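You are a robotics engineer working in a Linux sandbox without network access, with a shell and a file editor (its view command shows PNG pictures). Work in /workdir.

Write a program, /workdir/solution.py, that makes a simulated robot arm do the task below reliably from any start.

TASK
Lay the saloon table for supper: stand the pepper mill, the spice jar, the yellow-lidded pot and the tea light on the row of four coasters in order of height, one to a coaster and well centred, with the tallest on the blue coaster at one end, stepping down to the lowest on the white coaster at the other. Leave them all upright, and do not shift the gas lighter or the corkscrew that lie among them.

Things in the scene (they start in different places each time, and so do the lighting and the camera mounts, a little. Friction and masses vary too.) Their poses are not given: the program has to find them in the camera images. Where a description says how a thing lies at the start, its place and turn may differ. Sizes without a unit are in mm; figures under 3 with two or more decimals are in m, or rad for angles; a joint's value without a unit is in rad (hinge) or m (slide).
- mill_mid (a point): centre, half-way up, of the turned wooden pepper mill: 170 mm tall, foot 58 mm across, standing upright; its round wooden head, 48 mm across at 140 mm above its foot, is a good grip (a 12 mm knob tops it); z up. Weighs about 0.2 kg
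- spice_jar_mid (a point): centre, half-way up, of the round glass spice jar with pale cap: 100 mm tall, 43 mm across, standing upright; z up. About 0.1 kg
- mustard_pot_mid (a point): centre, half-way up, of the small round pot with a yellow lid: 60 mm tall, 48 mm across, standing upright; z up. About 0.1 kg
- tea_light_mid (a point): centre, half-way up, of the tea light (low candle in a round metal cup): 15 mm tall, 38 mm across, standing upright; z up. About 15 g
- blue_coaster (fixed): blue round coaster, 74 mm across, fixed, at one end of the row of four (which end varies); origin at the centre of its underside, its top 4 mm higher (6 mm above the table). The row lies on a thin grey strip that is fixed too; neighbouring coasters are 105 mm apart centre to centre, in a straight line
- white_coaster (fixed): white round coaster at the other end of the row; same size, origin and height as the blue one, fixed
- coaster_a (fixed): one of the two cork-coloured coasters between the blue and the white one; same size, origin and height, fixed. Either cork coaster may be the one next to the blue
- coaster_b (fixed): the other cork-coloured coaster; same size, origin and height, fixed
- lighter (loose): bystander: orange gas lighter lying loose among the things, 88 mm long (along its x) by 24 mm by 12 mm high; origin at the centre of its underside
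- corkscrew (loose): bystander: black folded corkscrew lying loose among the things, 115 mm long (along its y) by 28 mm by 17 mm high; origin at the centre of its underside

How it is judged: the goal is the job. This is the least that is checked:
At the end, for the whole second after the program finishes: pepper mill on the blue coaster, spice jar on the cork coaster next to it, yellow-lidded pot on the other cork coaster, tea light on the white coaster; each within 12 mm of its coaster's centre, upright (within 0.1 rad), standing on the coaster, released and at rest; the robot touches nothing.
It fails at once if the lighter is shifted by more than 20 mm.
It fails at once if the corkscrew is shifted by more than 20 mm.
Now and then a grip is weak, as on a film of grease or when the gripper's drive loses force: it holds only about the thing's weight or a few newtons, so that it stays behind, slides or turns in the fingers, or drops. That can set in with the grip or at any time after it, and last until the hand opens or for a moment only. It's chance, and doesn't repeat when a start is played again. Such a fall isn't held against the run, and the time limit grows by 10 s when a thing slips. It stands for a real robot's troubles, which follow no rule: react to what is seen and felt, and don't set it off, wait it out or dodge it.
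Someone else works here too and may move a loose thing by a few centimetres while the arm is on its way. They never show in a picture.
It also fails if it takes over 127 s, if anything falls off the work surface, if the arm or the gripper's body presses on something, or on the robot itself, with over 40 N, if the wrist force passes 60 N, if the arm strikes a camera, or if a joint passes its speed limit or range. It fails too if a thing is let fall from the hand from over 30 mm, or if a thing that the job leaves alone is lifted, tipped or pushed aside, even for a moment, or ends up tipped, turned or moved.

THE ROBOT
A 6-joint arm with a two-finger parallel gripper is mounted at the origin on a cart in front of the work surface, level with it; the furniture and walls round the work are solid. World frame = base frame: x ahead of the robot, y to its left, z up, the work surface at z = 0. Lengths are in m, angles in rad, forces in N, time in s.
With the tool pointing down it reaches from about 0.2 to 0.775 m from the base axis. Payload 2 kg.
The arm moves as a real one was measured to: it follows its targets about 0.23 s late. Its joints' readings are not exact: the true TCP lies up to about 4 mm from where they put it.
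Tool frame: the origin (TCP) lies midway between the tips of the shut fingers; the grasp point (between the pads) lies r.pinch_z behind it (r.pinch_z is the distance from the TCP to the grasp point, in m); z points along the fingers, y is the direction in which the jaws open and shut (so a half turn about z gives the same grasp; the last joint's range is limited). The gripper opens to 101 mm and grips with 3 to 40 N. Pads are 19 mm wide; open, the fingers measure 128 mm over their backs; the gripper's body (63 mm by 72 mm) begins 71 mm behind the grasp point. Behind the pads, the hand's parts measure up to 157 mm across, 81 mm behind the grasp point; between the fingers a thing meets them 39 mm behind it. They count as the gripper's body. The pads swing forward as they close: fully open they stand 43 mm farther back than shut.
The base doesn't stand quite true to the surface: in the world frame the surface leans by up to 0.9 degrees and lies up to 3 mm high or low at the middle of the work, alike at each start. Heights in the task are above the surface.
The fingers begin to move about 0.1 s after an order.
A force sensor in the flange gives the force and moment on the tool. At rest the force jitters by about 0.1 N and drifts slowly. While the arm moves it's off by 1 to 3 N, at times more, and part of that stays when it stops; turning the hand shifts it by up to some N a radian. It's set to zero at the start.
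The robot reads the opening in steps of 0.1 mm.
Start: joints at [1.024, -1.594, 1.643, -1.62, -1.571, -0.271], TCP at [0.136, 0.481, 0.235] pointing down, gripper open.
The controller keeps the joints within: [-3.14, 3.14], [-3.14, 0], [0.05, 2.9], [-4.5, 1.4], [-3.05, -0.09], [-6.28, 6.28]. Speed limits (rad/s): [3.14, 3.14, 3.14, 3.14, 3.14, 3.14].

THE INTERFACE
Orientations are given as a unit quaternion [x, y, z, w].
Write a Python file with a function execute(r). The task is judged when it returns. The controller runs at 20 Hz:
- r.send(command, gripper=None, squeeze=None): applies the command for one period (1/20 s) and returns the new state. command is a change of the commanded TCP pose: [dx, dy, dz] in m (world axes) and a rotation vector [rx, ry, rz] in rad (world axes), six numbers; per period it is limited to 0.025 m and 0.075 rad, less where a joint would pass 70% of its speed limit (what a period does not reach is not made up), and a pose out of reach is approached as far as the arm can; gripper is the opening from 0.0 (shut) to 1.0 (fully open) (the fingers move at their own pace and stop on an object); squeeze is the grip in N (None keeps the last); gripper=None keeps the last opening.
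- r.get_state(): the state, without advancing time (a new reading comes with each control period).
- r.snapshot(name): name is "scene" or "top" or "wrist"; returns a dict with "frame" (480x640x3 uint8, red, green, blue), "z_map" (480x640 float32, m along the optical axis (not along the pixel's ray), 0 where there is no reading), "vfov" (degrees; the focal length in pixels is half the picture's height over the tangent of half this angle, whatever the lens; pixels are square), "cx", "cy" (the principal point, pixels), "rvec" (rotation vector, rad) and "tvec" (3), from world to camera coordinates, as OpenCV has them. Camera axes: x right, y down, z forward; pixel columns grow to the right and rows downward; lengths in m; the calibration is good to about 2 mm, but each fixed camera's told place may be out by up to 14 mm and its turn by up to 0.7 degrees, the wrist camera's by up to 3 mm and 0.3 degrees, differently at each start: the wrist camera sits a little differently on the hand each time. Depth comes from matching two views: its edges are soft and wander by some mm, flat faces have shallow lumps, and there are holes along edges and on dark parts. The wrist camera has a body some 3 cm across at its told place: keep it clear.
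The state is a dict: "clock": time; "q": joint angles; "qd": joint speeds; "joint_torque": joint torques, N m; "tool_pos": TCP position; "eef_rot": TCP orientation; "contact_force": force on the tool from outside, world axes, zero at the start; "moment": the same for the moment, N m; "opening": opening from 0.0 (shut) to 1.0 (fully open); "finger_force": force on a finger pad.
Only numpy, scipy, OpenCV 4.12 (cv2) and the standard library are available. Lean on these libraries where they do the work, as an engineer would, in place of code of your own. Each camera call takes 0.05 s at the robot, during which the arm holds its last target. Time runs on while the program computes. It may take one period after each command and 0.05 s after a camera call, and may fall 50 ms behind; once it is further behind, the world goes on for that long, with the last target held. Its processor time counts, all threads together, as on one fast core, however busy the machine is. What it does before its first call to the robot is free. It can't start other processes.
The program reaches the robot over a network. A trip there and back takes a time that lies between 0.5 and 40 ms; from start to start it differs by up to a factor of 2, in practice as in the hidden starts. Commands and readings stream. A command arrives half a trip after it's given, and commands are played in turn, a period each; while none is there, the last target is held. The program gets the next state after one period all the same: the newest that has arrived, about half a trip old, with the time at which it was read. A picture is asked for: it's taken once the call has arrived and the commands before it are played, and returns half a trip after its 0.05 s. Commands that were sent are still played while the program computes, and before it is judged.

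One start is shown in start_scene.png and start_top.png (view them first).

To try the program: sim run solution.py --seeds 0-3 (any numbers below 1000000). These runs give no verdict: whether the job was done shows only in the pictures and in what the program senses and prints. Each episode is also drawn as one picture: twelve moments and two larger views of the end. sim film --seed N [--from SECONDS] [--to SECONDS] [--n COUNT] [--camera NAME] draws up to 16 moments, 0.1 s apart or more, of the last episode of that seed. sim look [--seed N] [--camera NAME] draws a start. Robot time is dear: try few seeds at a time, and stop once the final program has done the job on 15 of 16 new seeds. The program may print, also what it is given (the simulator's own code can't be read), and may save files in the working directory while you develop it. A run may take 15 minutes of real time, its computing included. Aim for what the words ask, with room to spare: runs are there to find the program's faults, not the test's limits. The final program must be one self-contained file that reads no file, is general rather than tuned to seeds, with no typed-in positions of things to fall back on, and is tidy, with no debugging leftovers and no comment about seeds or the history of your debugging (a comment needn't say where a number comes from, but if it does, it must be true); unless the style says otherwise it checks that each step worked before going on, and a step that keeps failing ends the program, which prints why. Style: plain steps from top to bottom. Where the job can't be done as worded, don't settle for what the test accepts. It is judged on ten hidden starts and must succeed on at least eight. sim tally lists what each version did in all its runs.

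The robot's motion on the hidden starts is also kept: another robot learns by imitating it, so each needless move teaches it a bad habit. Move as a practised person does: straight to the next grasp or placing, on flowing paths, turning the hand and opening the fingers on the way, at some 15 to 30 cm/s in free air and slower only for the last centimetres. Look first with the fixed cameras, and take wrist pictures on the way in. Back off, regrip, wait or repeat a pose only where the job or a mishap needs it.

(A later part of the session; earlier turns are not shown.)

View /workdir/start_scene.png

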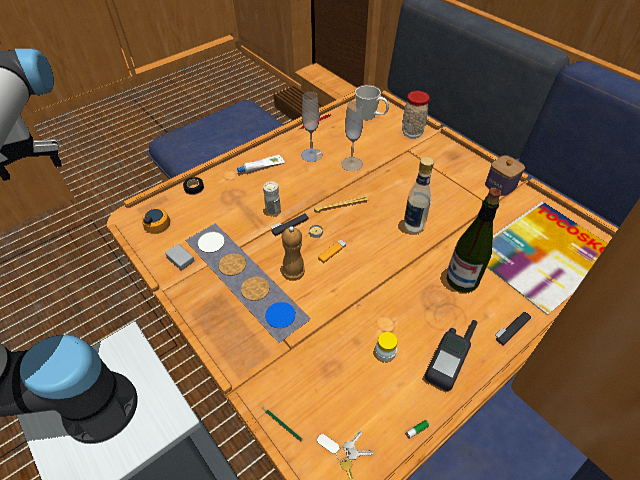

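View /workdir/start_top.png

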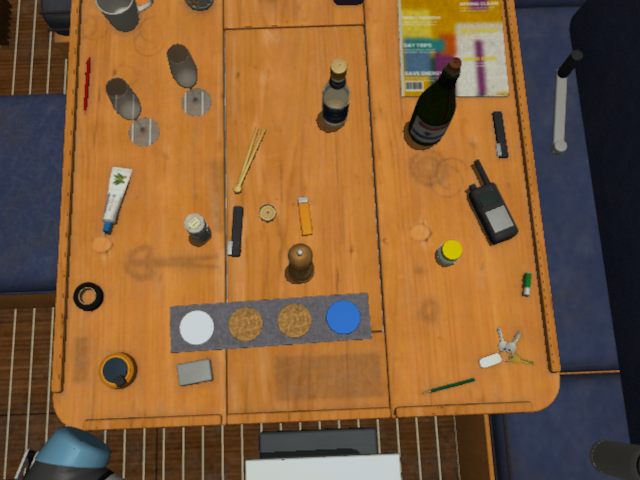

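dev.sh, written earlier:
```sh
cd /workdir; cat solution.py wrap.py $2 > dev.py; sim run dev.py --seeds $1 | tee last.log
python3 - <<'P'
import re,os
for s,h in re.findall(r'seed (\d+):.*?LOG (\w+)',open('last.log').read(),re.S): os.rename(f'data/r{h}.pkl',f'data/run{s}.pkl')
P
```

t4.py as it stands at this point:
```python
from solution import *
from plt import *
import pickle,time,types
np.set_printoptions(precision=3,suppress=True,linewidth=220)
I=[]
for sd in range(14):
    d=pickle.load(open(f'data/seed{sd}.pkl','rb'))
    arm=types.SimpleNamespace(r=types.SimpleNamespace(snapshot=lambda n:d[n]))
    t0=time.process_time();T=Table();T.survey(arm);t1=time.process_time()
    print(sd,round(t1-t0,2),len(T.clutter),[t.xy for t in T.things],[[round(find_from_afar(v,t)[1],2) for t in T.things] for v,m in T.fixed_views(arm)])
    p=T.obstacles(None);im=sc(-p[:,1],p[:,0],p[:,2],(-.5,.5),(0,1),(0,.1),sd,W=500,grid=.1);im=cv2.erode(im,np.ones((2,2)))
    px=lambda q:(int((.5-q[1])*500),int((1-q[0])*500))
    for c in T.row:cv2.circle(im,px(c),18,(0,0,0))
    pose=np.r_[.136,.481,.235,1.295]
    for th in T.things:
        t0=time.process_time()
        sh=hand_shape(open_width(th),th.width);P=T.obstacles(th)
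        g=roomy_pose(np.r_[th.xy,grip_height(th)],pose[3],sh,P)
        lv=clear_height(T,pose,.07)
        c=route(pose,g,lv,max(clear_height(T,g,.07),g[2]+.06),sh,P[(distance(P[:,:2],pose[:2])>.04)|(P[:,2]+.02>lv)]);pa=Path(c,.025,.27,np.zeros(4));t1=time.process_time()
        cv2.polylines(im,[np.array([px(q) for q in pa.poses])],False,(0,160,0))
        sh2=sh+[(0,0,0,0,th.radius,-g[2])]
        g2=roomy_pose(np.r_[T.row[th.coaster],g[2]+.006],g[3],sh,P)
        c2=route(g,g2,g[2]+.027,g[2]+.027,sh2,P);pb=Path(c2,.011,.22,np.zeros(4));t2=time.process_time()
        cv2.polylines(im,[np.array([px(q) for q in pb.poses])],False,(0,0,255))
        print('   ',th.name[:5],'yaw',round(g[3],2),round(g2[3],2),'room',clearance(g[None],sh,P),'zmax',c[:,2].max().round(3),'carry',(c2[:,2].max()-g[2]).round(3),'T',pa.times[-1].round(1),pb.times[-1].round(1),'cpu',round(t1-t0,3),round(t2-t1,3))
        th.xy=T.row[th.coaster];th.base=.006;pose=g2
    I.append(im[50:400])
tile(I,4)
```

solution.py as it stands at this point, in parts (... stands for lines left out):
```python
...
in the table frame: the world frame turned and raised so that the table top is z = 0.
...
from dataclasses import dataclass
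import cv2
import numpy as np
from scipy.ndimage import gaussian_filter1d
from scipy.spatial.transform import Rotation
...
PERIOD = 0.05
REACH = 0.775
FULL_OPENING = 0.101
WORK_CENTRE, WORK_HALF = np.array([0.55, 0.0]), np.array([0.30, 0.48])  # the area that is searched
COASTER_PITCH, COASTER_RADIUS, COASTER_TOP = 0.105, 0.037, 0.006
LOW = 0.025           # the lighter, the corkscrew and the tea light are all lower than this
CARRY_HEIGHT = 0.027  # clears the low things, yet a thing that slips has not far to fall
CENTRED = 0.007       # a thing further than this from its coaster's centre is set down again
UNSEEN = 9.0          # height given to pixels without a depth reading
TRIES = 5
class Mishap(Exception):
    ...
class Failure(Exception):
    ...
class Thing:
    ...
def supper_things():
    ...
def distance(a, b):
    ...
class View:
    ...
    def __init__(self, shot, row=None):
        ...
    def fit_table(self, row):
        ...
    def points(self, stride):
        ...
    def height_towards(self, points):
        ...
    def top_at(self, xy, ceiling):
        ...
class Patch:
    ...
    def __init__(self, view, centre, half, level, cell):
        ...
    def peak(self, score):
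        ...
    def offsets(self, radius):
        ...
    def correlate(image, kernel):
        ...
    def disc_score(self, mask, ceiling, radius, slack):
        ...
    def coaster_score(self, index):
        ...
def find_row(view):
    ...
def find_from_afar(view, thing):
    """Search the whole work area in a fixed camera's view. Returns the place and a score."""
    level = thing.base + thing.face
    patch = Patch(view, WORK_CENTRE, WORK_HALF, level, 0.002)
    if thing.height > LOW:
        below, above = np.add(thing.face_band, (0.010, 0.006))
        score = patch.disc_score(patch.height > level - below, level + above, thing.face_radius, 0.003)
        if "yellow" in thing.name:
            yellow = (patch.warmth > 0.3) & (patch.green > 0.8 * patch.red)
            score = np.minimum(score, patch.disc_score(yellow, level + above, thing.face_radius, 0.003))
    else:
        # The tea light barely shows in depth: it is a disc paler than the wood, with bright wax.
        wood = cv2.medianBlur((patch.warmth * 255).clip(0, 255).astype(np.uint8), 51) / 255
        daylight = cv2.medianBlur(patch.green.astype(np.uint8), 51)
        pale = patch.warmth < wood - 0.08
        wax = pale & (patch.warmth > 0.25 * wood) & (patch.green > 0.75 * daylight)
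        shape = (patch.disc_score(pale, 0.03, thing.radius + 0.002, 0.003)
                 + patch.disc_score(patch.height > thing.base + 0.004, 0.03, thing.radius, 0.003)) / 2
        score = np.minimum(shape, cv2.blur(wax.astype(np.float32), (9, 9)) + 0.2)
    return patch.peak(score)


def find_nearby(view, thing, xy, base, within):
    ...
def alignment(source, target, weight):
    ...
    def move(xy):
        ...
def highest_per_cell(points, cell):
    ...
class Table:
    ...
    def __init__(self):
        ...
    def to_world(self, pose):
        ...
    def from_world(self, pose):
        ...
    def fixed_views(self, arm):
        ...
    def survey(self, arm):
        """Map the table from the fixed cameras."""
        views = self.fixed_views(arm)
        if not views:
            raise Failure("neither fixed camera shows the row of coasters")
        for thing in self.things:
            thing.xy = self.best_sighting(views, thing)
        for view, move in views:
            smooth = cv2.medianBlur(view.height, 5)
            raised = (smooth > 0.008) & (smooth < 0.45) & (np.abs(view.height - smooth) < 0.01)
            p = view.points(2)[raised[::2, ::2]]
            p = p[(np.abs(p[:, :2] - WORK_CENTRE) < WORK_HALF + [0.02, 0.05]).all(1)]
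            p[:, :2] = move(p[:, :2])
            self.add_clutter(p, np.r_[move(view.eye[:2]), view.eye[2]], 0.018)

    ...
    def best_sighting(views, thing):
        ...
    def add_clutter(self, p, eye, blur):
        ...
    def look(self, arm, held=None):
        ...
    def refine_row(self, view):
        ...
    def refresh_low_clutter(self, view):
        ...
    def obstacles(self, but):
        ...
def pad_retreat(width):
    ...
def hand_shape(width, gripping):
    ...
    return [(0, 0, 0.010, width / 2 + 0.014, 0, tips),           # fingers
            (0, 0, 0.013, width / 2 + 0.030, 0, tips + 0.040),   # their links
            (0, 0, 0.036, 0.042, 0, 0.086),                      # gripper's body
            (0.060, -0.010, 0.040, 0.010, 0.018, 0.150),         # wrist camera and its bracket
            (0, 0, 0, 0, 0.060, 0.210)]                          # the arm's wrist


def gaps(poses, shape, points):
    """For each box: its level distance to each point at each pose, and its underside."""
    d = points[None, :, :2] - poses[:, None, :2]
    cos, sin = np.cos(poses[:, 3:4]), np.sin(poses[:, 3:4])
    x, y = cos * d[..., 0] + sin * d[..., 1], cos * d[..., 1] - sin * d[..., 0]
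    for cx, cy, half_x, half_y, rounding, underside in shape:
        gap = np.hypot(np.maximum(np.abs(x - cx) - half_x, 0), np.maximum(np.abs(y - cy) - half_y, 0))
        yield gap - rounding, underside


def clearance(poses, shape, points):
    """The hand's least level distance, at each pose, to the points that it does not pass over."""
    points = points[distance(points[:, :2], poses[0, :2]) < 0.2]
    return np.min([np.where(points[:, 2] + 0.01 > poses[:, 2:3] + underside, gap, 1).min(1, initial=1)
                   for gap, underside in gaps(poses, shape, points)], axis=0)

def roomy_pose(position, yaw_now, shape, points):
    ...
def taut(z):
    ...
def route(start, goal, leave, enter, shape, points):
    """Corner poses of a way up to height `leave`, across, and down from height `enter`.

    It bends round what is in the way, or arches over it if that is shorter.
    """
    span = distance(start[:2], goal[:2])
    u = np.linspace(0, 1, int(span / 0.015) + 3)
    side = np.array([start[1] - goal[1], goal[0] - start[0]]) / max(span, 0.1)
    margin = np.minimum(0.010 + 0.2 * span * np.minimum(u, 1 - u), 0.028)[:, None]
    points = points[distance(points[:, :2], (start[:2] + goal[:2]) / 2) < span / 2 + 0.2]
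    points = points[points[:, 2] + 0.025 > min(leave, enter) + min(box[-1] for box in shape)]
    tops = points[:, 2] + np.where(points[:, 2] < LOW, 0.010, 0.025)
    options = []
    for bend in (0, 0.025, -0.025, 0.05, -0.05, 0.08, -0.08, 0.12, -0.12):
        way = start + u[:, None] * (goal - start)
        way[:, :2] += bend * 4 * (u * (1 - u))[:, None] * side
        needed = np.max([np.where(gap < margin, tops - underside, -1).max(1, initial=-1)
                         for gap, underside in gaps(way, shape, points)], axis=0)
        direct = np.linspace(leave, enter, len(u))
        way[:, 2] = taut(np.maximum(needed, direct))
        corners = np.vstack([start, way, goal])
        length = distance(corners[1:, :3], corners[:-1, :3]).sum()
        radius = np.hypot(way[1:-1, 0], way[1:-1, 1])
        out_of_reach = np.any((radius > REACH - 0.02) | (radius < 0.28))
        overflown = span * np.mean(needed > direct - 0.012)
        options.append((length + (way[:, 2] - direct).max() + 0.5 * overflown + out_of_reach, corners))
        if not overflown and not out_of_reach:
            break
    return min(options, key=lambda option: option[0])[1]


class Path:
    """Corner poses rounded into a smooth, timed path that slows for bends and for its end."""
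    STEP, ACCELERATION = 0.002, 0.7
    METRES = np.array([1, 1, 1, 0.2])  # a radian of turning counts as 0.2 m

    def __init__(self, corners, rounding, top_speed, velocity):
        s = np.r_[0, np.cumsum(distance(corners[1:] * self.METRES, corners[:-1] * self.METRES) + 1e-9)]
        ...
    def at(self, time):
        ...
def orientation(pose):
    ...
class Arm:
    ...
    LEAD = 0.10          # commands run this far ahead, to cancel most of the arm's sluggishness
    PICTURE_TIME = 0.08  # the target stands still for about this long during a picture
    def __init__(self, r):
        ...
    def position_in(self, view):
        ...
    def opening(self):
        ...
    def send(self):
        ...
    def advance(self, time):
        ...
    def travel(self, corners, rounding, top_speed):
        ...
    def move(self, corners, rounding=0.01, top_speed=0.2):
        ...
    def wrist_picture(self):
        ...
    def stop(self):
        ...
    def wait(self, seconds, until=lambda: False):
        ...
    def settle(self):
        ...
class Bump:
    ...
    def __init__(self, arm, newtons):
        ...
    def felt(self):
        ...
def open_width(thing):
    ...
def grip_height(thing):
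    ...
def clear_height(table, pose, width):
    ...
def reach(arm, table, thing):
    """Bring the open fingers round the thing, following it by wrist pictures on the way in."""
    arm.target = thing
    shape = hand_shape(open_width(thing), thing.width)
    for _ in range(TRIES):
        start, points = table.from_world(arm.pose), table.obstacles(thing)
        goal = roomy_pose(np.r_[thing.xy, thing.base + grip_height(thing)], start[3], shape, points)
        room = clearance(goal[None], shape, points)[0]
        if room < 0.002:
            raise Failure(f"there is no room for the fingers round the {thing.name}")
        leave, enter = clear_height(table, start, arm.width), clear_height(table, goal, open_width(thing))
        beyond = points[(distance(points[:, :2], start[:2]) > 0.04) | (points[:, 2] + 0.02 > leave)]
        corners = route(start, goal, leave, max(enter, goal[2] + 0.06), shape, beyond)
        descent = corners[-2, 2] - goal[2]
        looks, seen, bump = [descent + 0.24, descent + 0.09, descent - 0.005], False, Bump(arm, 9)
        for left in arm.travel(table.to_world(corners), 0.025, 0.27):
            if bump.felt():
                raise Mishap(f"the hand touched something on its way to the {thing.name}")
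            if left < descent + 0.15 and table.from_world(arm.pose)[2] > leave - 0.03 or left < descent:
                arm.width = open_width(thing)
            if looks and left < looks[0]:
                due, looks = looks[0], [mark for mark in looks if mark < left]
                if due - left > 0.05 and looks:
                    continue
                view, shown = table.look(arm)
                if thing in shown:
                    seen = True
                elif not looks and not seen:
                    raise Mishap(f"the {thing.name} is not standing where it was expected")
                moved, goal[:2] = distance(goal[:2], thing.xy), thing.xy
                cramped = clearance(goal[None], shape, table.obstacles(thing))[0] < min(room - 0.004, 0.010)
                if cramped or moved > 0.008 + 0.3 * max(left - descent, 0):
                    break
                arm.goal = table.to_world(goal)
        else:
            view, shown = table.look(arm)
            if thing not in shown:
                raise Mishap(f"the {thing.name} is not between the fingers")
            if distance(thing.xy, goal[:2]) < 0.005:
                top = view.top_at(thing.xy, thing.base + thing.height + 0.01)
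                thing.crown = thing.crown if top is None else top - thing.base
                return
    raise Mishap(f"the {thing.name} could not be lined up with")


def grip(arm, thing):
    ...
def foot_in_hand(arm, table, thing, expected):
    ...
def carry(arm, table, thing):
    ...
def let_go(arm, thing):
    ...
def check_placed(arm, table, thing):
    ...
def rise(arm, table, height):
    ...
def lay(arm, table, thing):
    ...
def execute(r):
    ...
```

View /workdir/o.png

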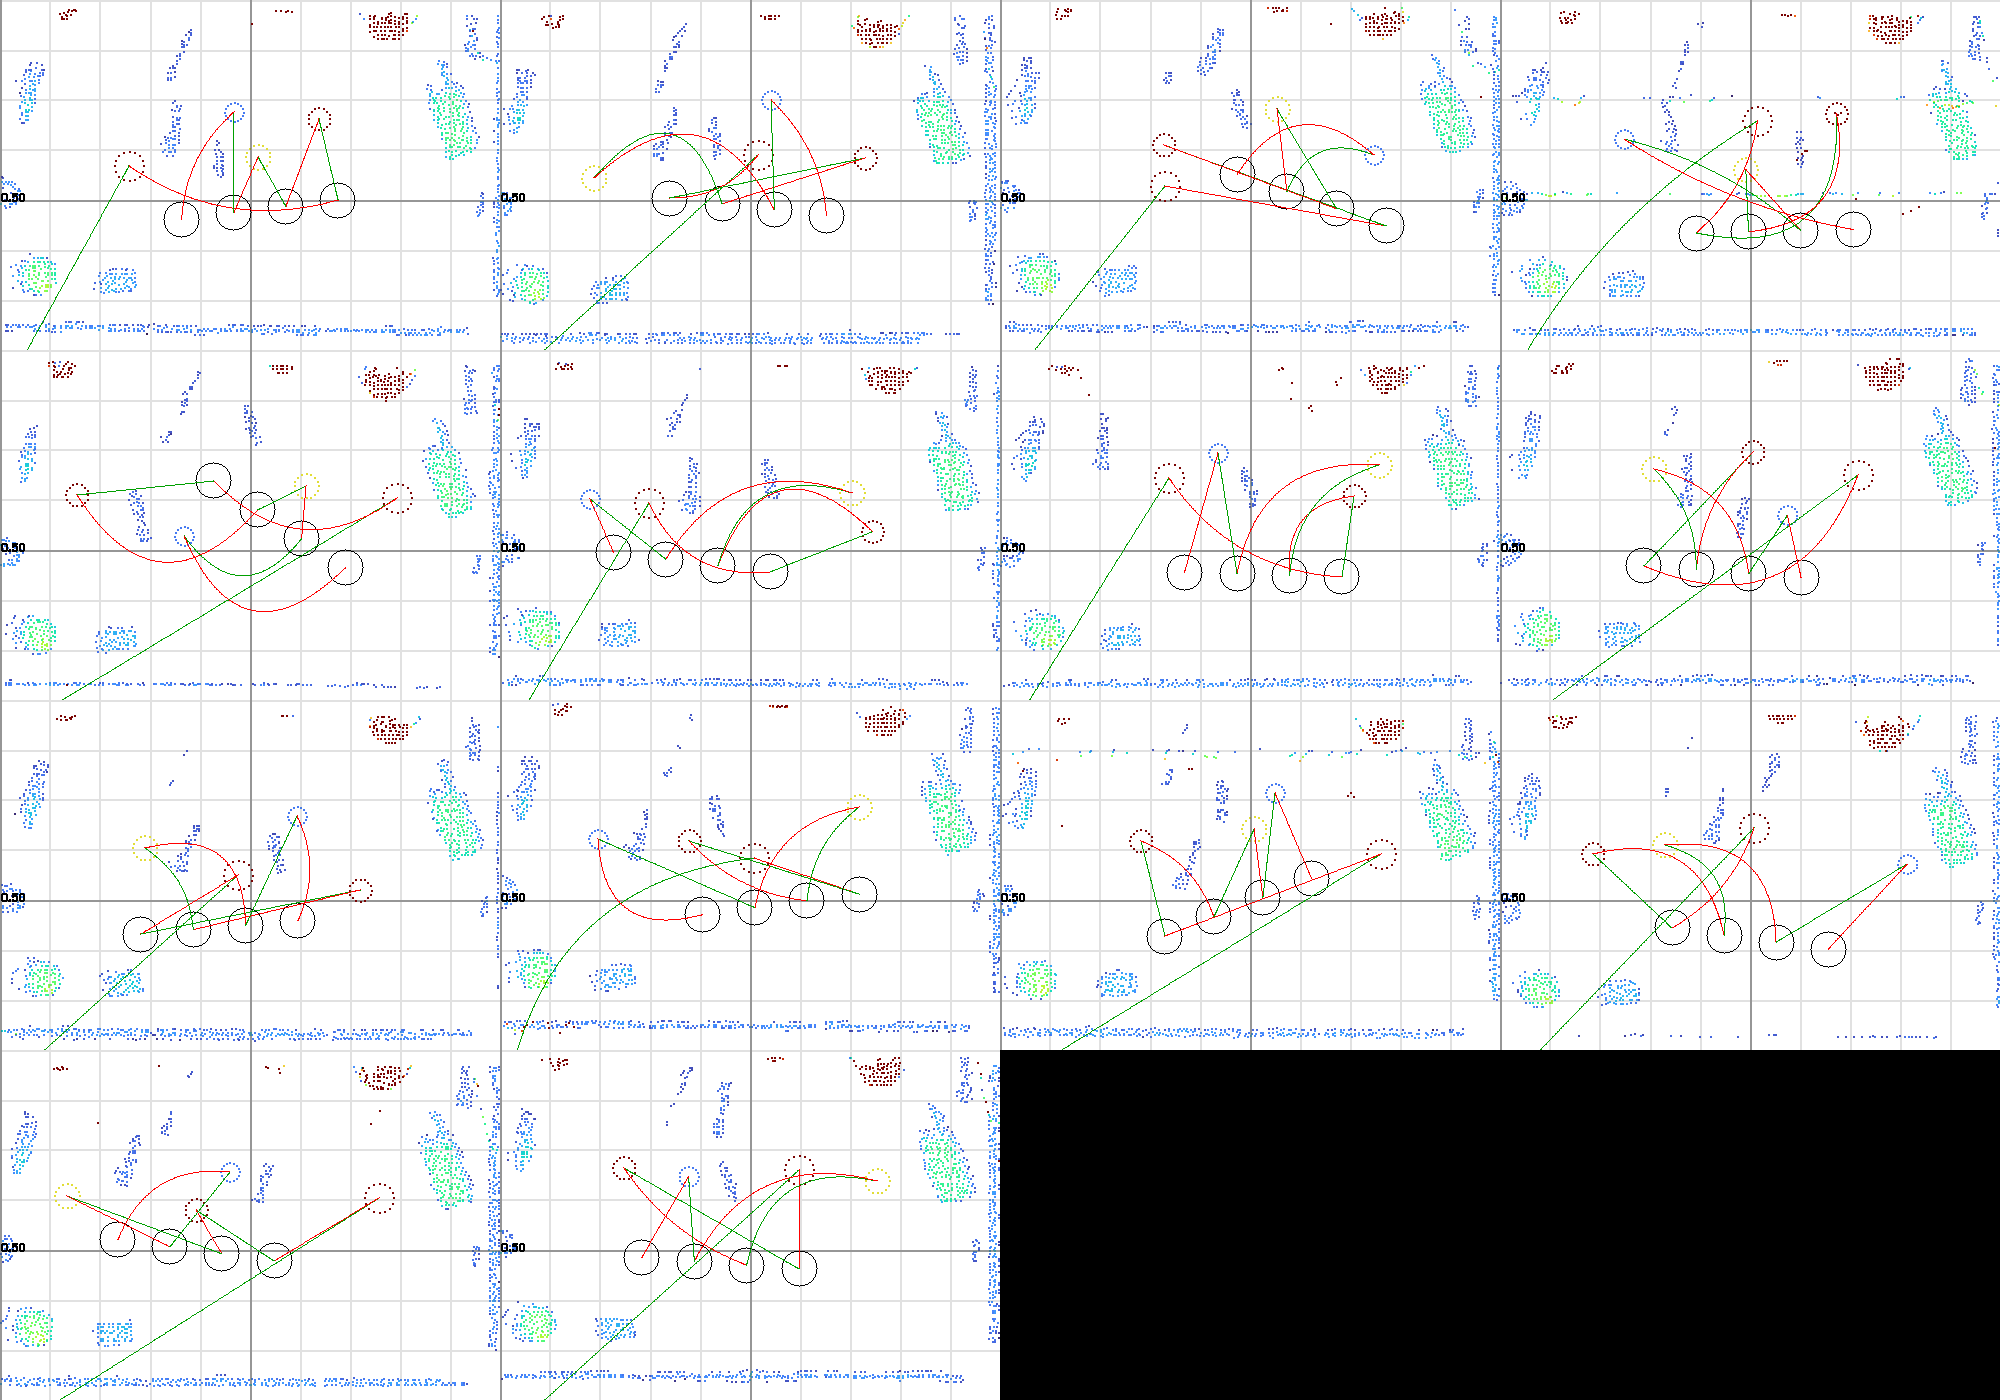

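```bash
cd /workdir; python3 - <<'E'
t=open('solution.py').read()
def rep(a,b):
    global t
    assert t.count(a)==1,a
    t=t.replace(a,b)
rep("""            smooth = cv2.medianBlur(view.height, 5)
            raised = (smooth > 0.008) & (smooth < 0.45) & (np.abs(view.height - smooth) < 0.01)
            p = view.points(2)[raised[::2, ::2]]
            p = p[(np.abs(p[:, :2] - WORK_CENTRE) < WORK_HALF + [0.02, 0.05]).all(1)]
""","""            spread = cv2.morphologyEx(view.height, cv2.MORPH_GRADIENT, np.ones((3, 3)))
            raised = (cv2.medianBlur(view.height, 5) > 0.008) & (view.height < 0.4) & (spread < 0.03)
            p = view.points(2)[raised[::2, ::2]]
            p = p[(np.abs(p[:, :2] - WORK_CENTRE) < WORK_HALF + [0.05, 0.05]).all(1)]
            p = p[(distance(p[:, :2], arm.pose[:2]) > 0.2) | (p[:, 2] < 0.1)]  # not the hand itself
""")
rep("""            yellow = (patch.warmth > 0.3) & (patch.green > 0.8 * patch.red)
            score = np.minimum(score, patch.disc_score(yellow, level + above, thing.face_radius, 0.003))
""","""            yellow = (patch.warmth > 0.3) & (patch.green > 0.75 * patch.red)
            score = np.minimum(score, cv2.blur(yellow.astype(np.float32), (9, 9)) + 0.2)
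""")
rep("""        beyond = points[(distance(points[:, :2], start[:2]) > 0.04) | (points[:, 2] + 0.02 > leave)]
""","")
rep("shape, beyond)","shape, points)")
a=t.index("    span = distance(start[:2], goal[:2])");b=t.index("class Path:")
t=t[:a]+'''    span = distance(start[:2], goal[:2])
    u = np.linspace(0, 1, int(span / 0.013) + 3)[:, None]
    direct = np.linspace(leave, enter, len(u))
    margin = np.minimum(0.010 + 0.15 * span * np.minimum(u, 1 - u), 0.025)
    points = points[distance(points[:, :2], (start[:2] + goal[:2]) / 2) < span / 2 + 0.2]
    points = points[points[:, 2] + 0.025 > min(leave, enter) + min(box[-1] for box in shape)]
    tops = points[:, 2] + np.where(points[:, 2] < LOW, 0.010, 0.022)

    side = np.array([start[1] - goal[1], goal[0] - start[0], 0, 0]) / max(span, 0.1)
    bends = (0, 0.04, -0.04, 0.09, -0.09, 0.15, -0.15, 0.22, -0.22)
    ways = [start + u * (goal - start) + 3 * u * (1 - u) * (early * (1 - u) + late * u) * side
            for early in bends for late in bends if early * late >= 0]
    lengths = [distance(way[1:, :2], way[:-1, :2]).sum() for way in ways]
    best, least = None, np.inf
    for length, way in sorted(zip(lengths, ways), key=lambda pair: pair[0]):
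        if length >= least:
            break
        needed = np.max([np.where(gap < margin, tops - underside, -1).max(1, initial=-1)
                         for gap, underside in gaps(way, shape, points)], axis=0)
        way[:, 2] = taut(np.maximum(needed, direct))
        radius = np.hypot(way[1:-1, 0], way[1:-1, 1])
        out_of_reach = np.any((radius > REACH - 0.02) | (radius < 0.28))
        skimmed = span * np.mean(needed > direct - 0.012)
        cost = length + 2.5 * (way[:, 2] - direct).max() + 0.25 * skimmed + out_of_reach
        if cost < least:
            best, least = way, cost
    return np.vstack([start, best, goal])


'''+t[b:]
open('solution.py','w').write(t)
E
sed -i 's/sh,P\[(distance.*>lv)\])/sh,P)/; s/arm=types.SimpleNamespace(/arm=types.SimpleNamespace(pose=np.r_[.136,.481,.235,1.3],/' t4.py; python3 t4.py | awk '/^[0-9]/{print $1,$2,$3,substr($0,index($0,"[["))} /^ /{print}' | grep -v "carry 0.027.*cpu 0.00. 0.00"
```

View /workdir/o.png

```bash
cd /workdir; bash dev.sh 0-1
```

```text
0 0.31 1436 [[0.92, 0.98, 1.0, 0.94], [0.7, 0.89, 0.83, 0.84]]
    peppe yaw 1.3 1.3 room [1.] zmax 0.235 carry 0.027 T 2.9 2.9 cpu 0.003 0.026
    tea l yaw 1.56 1.56 room [0.026] zmax 0.091 carry 0.027 T 2.1 2.0 cpu 0.005 0.01
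1 0.27 1483 [[0.9, 0.97, 1.0, 0.92], [0.7, 0.91, 0.83, 0.85]]
    yello yaw 1.3 1.3 room [0.09] zmax 0.131 carry 0.066 T 2.8 3.3 cpu 0.01 0.075
2 0.28 1392 [[0.9, 0.99, 1.0, 0.96], [0.75, 0.79, 0.85, 0.84]]
    tea l yaw 1.3 1.3 room [0.049] zmax 0.091 carry 0.027 T 2.1 2.3 cpu 0.006 0.019
3 0.29 1393 [[0.55, 0.5, 0.27, 0.48], [0.71, 0.88, 0.91, 0.75]]
    peppe yaw 1.3 1.3 room [1.] zmax 0.235 carry 0.027 T 3.7 2.2 cpu 0.004 0.011
    spice yaw 1.3 1.3 room [0.108] zmax 0.201 carry 0.027 T 2.8 2.3 cpu 0.007 0.015
    tea l yaw 1.3 1.3 room [0.06] zmax 0.091 carry 0.027 T 2.9 3.4 cpu 0.011 0.113
4 0.29 1433 [[0.88, 0.95, 0.94, 0.98], [0.86, 0.78, 0.89, 0.83]]
    peppe yaw 1.3 1.3 room [1.] zmax 0.235 carry 0.027 T 4.4 2.8 cpu 0.005 0.039
    spice yaw 1.3 1.3 room [1.] zmax 0.201 carry 0.027 T 2.5 2.8 cpu 0.006 0.064
    tea l yaw 1.3 1.3 room [0.035] zmax 0.091 carry 0.027 T 2.4 2.6 cpu 0.007 0.024
5 0.27 1420 [[0.9, 0.89, 0.98, 0.96], [0.65, 0.96, 0.83, 0.75]]
    peppe yaw 1.3 1.3 room [1.] zmax 0.235 carry 0.027 T 3.1 2.2 cpu 0.003 0.01
    spice yaw 1.3 1.3 room [0.025] zmax 0.201 carry 0.027 T 2.3 2.7 cpu 0.004 0.047
    yello yaw 1.3 1.3 room [0.131] zmax 0.131 carry 0.029 T 2.6 2.8 cpu 0.009 0.073
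6 0.3 1398 [[0.93, 0.99, 1.0, 0.8], [0.68, 0.93, 0.96, 0.88]]
    peppe yaw 1.3 1.3 room [1.] zmax 0.235 carry 0.027 T 3.3 2.7 cpu 0.004 0.013
    yello yaw 1.73 1.73 room [0.079] zmax 0.131 carry 0.027 T 2.5 2.7 cpu 0.009 0.036
7 0.32 1448 [[0.94, 0.97, 0.95, 0.88], [0.78, 0.82, 0.87, 0.9]]
    peppe yaw 1.3 1.3 room [0.122] zmax 0.235 carry 0.027 T 4.3 3.0 cpu 0.005 0.08
    yello yaw 1.3 1.3 room [0.023] zmax 0.131 carry 0.027 T 2.2 2.2 cpu 0.005 0.023
8 0.28 1512 [[0.91, 0.99, 0.97, 0.91], [0.72, 0.95, 0.85, 0.89]]
    yello yaw 1.3 1.3 room [0.05] zmax 0.131 carry 0.027 T 2.1 2.2 cpu 0.006 0.017
9 0.29 1426 [[0.93, 0.89, 0.99, 0.94], [0.81, 0.88, 0.95, 0.88]]
    yello yaw 1.3 1.3 room [0.076] zmax 0.131 carry 0.027 T 2.2 2.3 cpu 0.008 0.011
    tea l yaw 1.3 1.3 room [0.044] zmax 0.091 carry 0.027 T 2.6 2.1 cpu 0.006 0.018
10 0.3 1384 [[0.8, 0.95, 0.98, 0.99], [0.78, 0.81, 0.88, 0.81]]
11 0.29 1449 [[0.9, 0.99, 1.0, 0.95], [0.7, 0.77, 0.9, 0.98]]
    spice yaw 1.3 1.3 room [0.102] zmax 0.201 carry 0.082 T 2.2 2.7 cpu 0.005 0.062
    yello yaw 1.3 1.3 room [0.055] zmax 0.131 carry 0.027 T 2.3 2.4 cpu 0.006 0.018
12 0.3 1372 [[0.91, 0.97, 0.99, 0.91], [0.8, 0.9, 0.81, 0.85]]
13 0.29 1408 [[0.81, 0.97, 1.0, 0.8], [0.73, 0.87, 0.97, 0.87]]
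    yello yaw 1.3 1.3 room [0.065] zmax 0.131 carry 0.027 T 2.6 2.9 cpu 0.01 0.06
```

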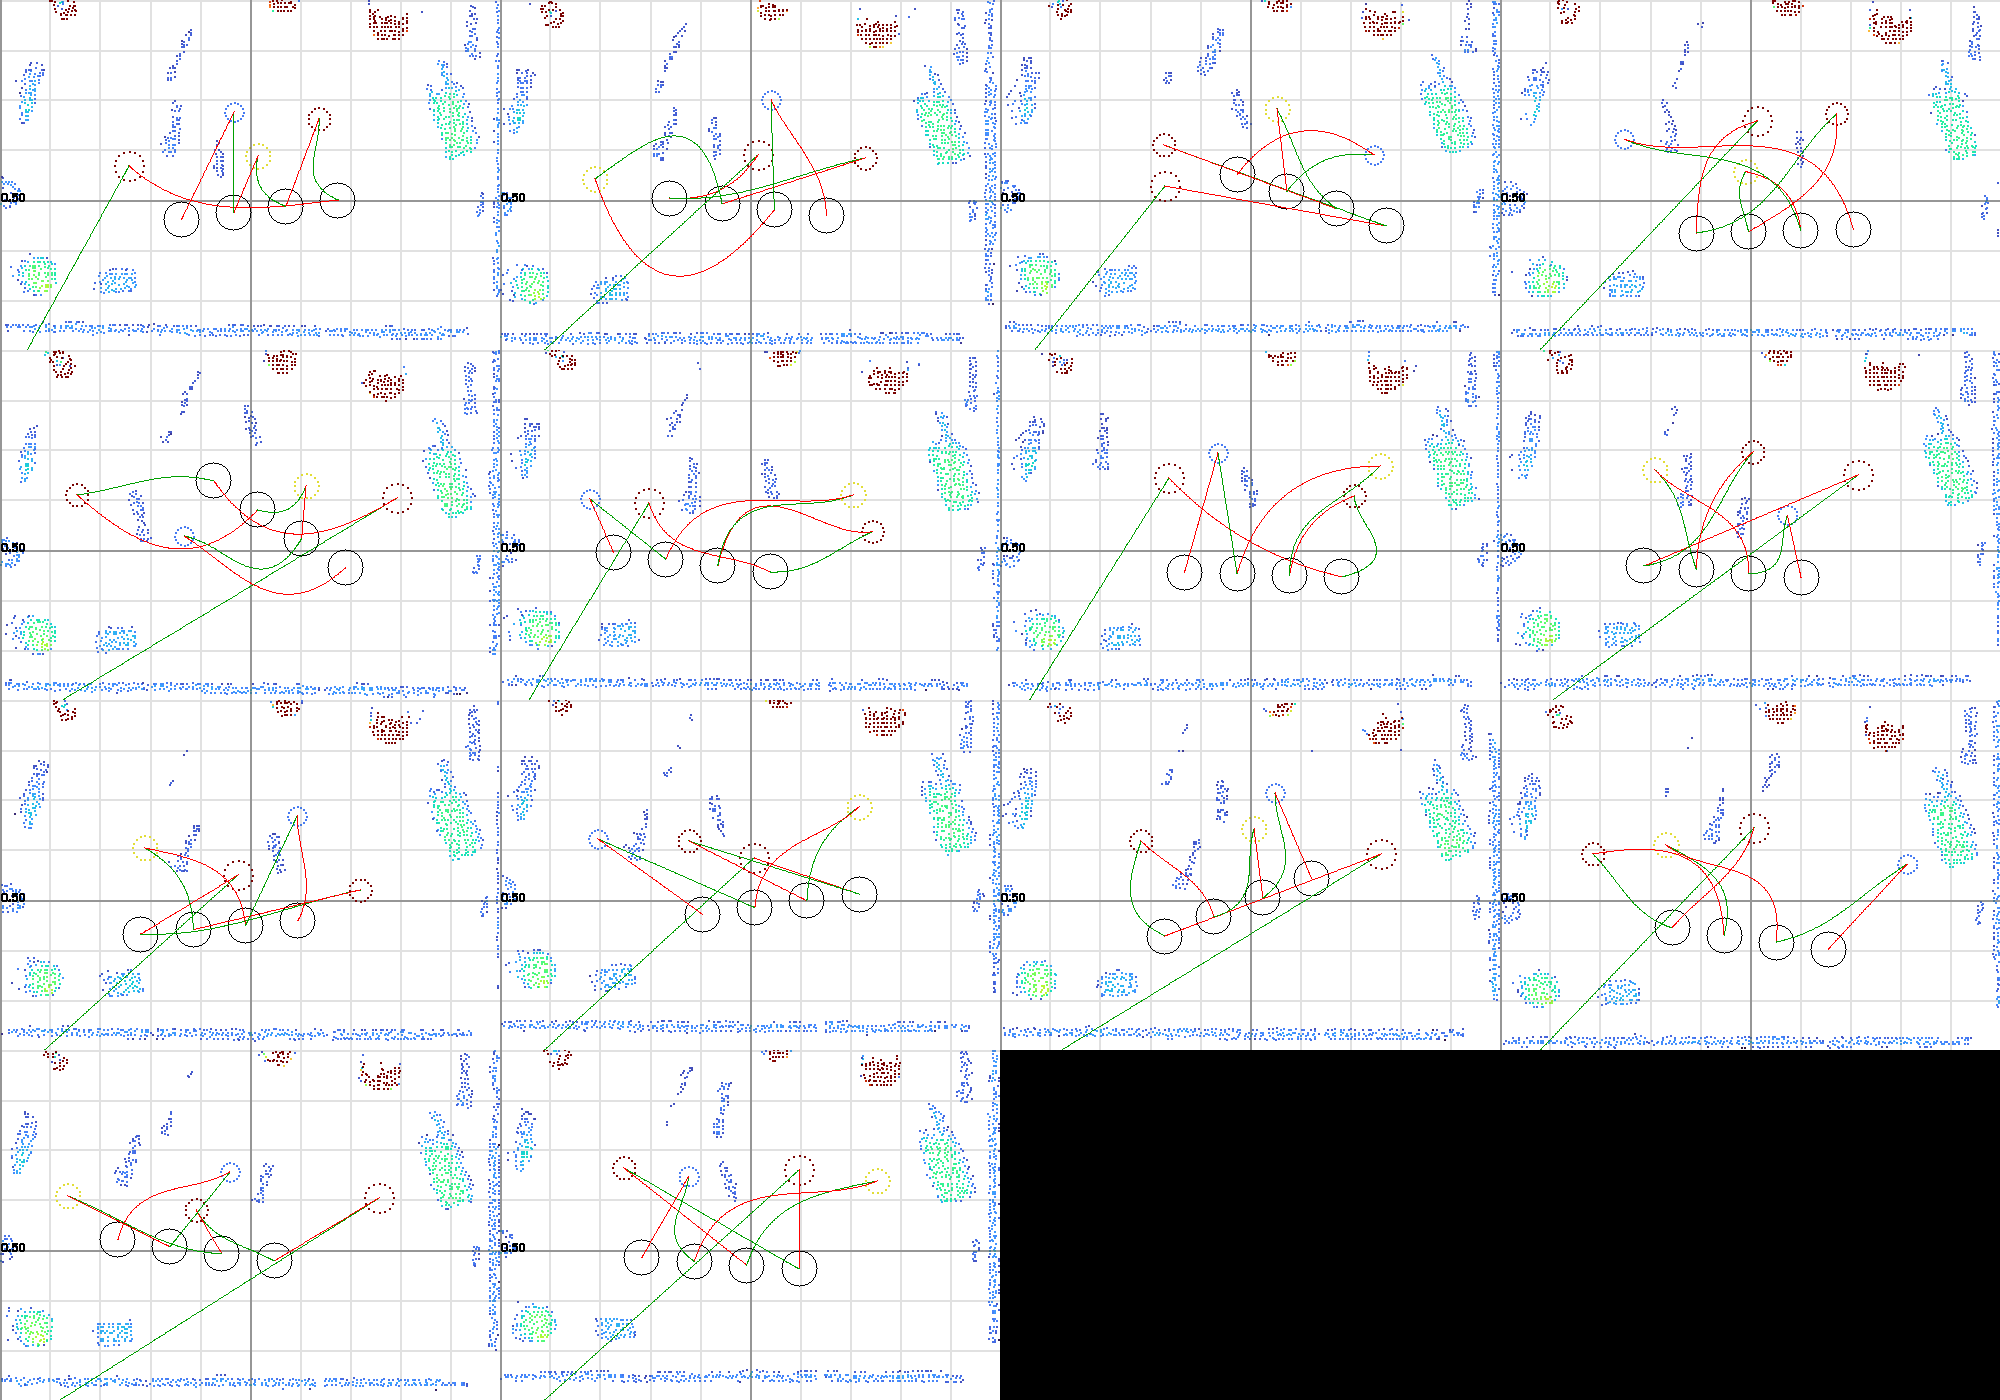

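```text
seed 0: ran (6.47 s, 0.26 s of it while the program computed)
  peaks (forces smoothed over 0.04 s; joint_speed as a share of its limit): {'wrist_N': 4.8, 'joint_speed': 0.17}
  printed:
    Mishap at 4.1 s: the pepper mill touched something on its way.
    Stopped: dev.
    LOG 7ddbfc
seed 1: ran (21.1 s, 0.28 s of it while the program computed)
  peaks (forces smoothed over 0.04 s; joint_speed as a share of its limit): {'wrist_N': 6.11, 'joint_speed': 0.21}
  printed:
      held [-0.002   0.002  -0.0001] 0.67 [ 0.602 -0.032  0.125]
      held [-0.002   0.002  -0.0001] 0.65 [0.522 0.079 0.144]
    The pepper mill stands on its coaster, 3 mm from the centre.
      held [-0.003   0.001  -0.0003] 0.66 [ 0.595 -0.25   0.066]
      held [-0.003   0.002  -0.0003] 0.66 [ 0.528 -0.03   0.085]
    The spice jar stands on its coaster, 1 mm from the centre.
      held [-0.002   0.003  -0.0005] 0.74 [0.554 0.297 0.022]
      held [-0.002   0.003  -0.0005] 0.73 [ 0.55  -0.045  0.043]
    The yellow-lidded pot stands on its coaster, 1 mm from the centre.
    Stopped: there is no room for the fingers round the tea light.
    LOG 3ae027
seed 0 drawn, picture: /workdir/pics/film_17_0.png
seed 1 drawn, picture: /workdir/pics/film_17_1.png
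2 run
```

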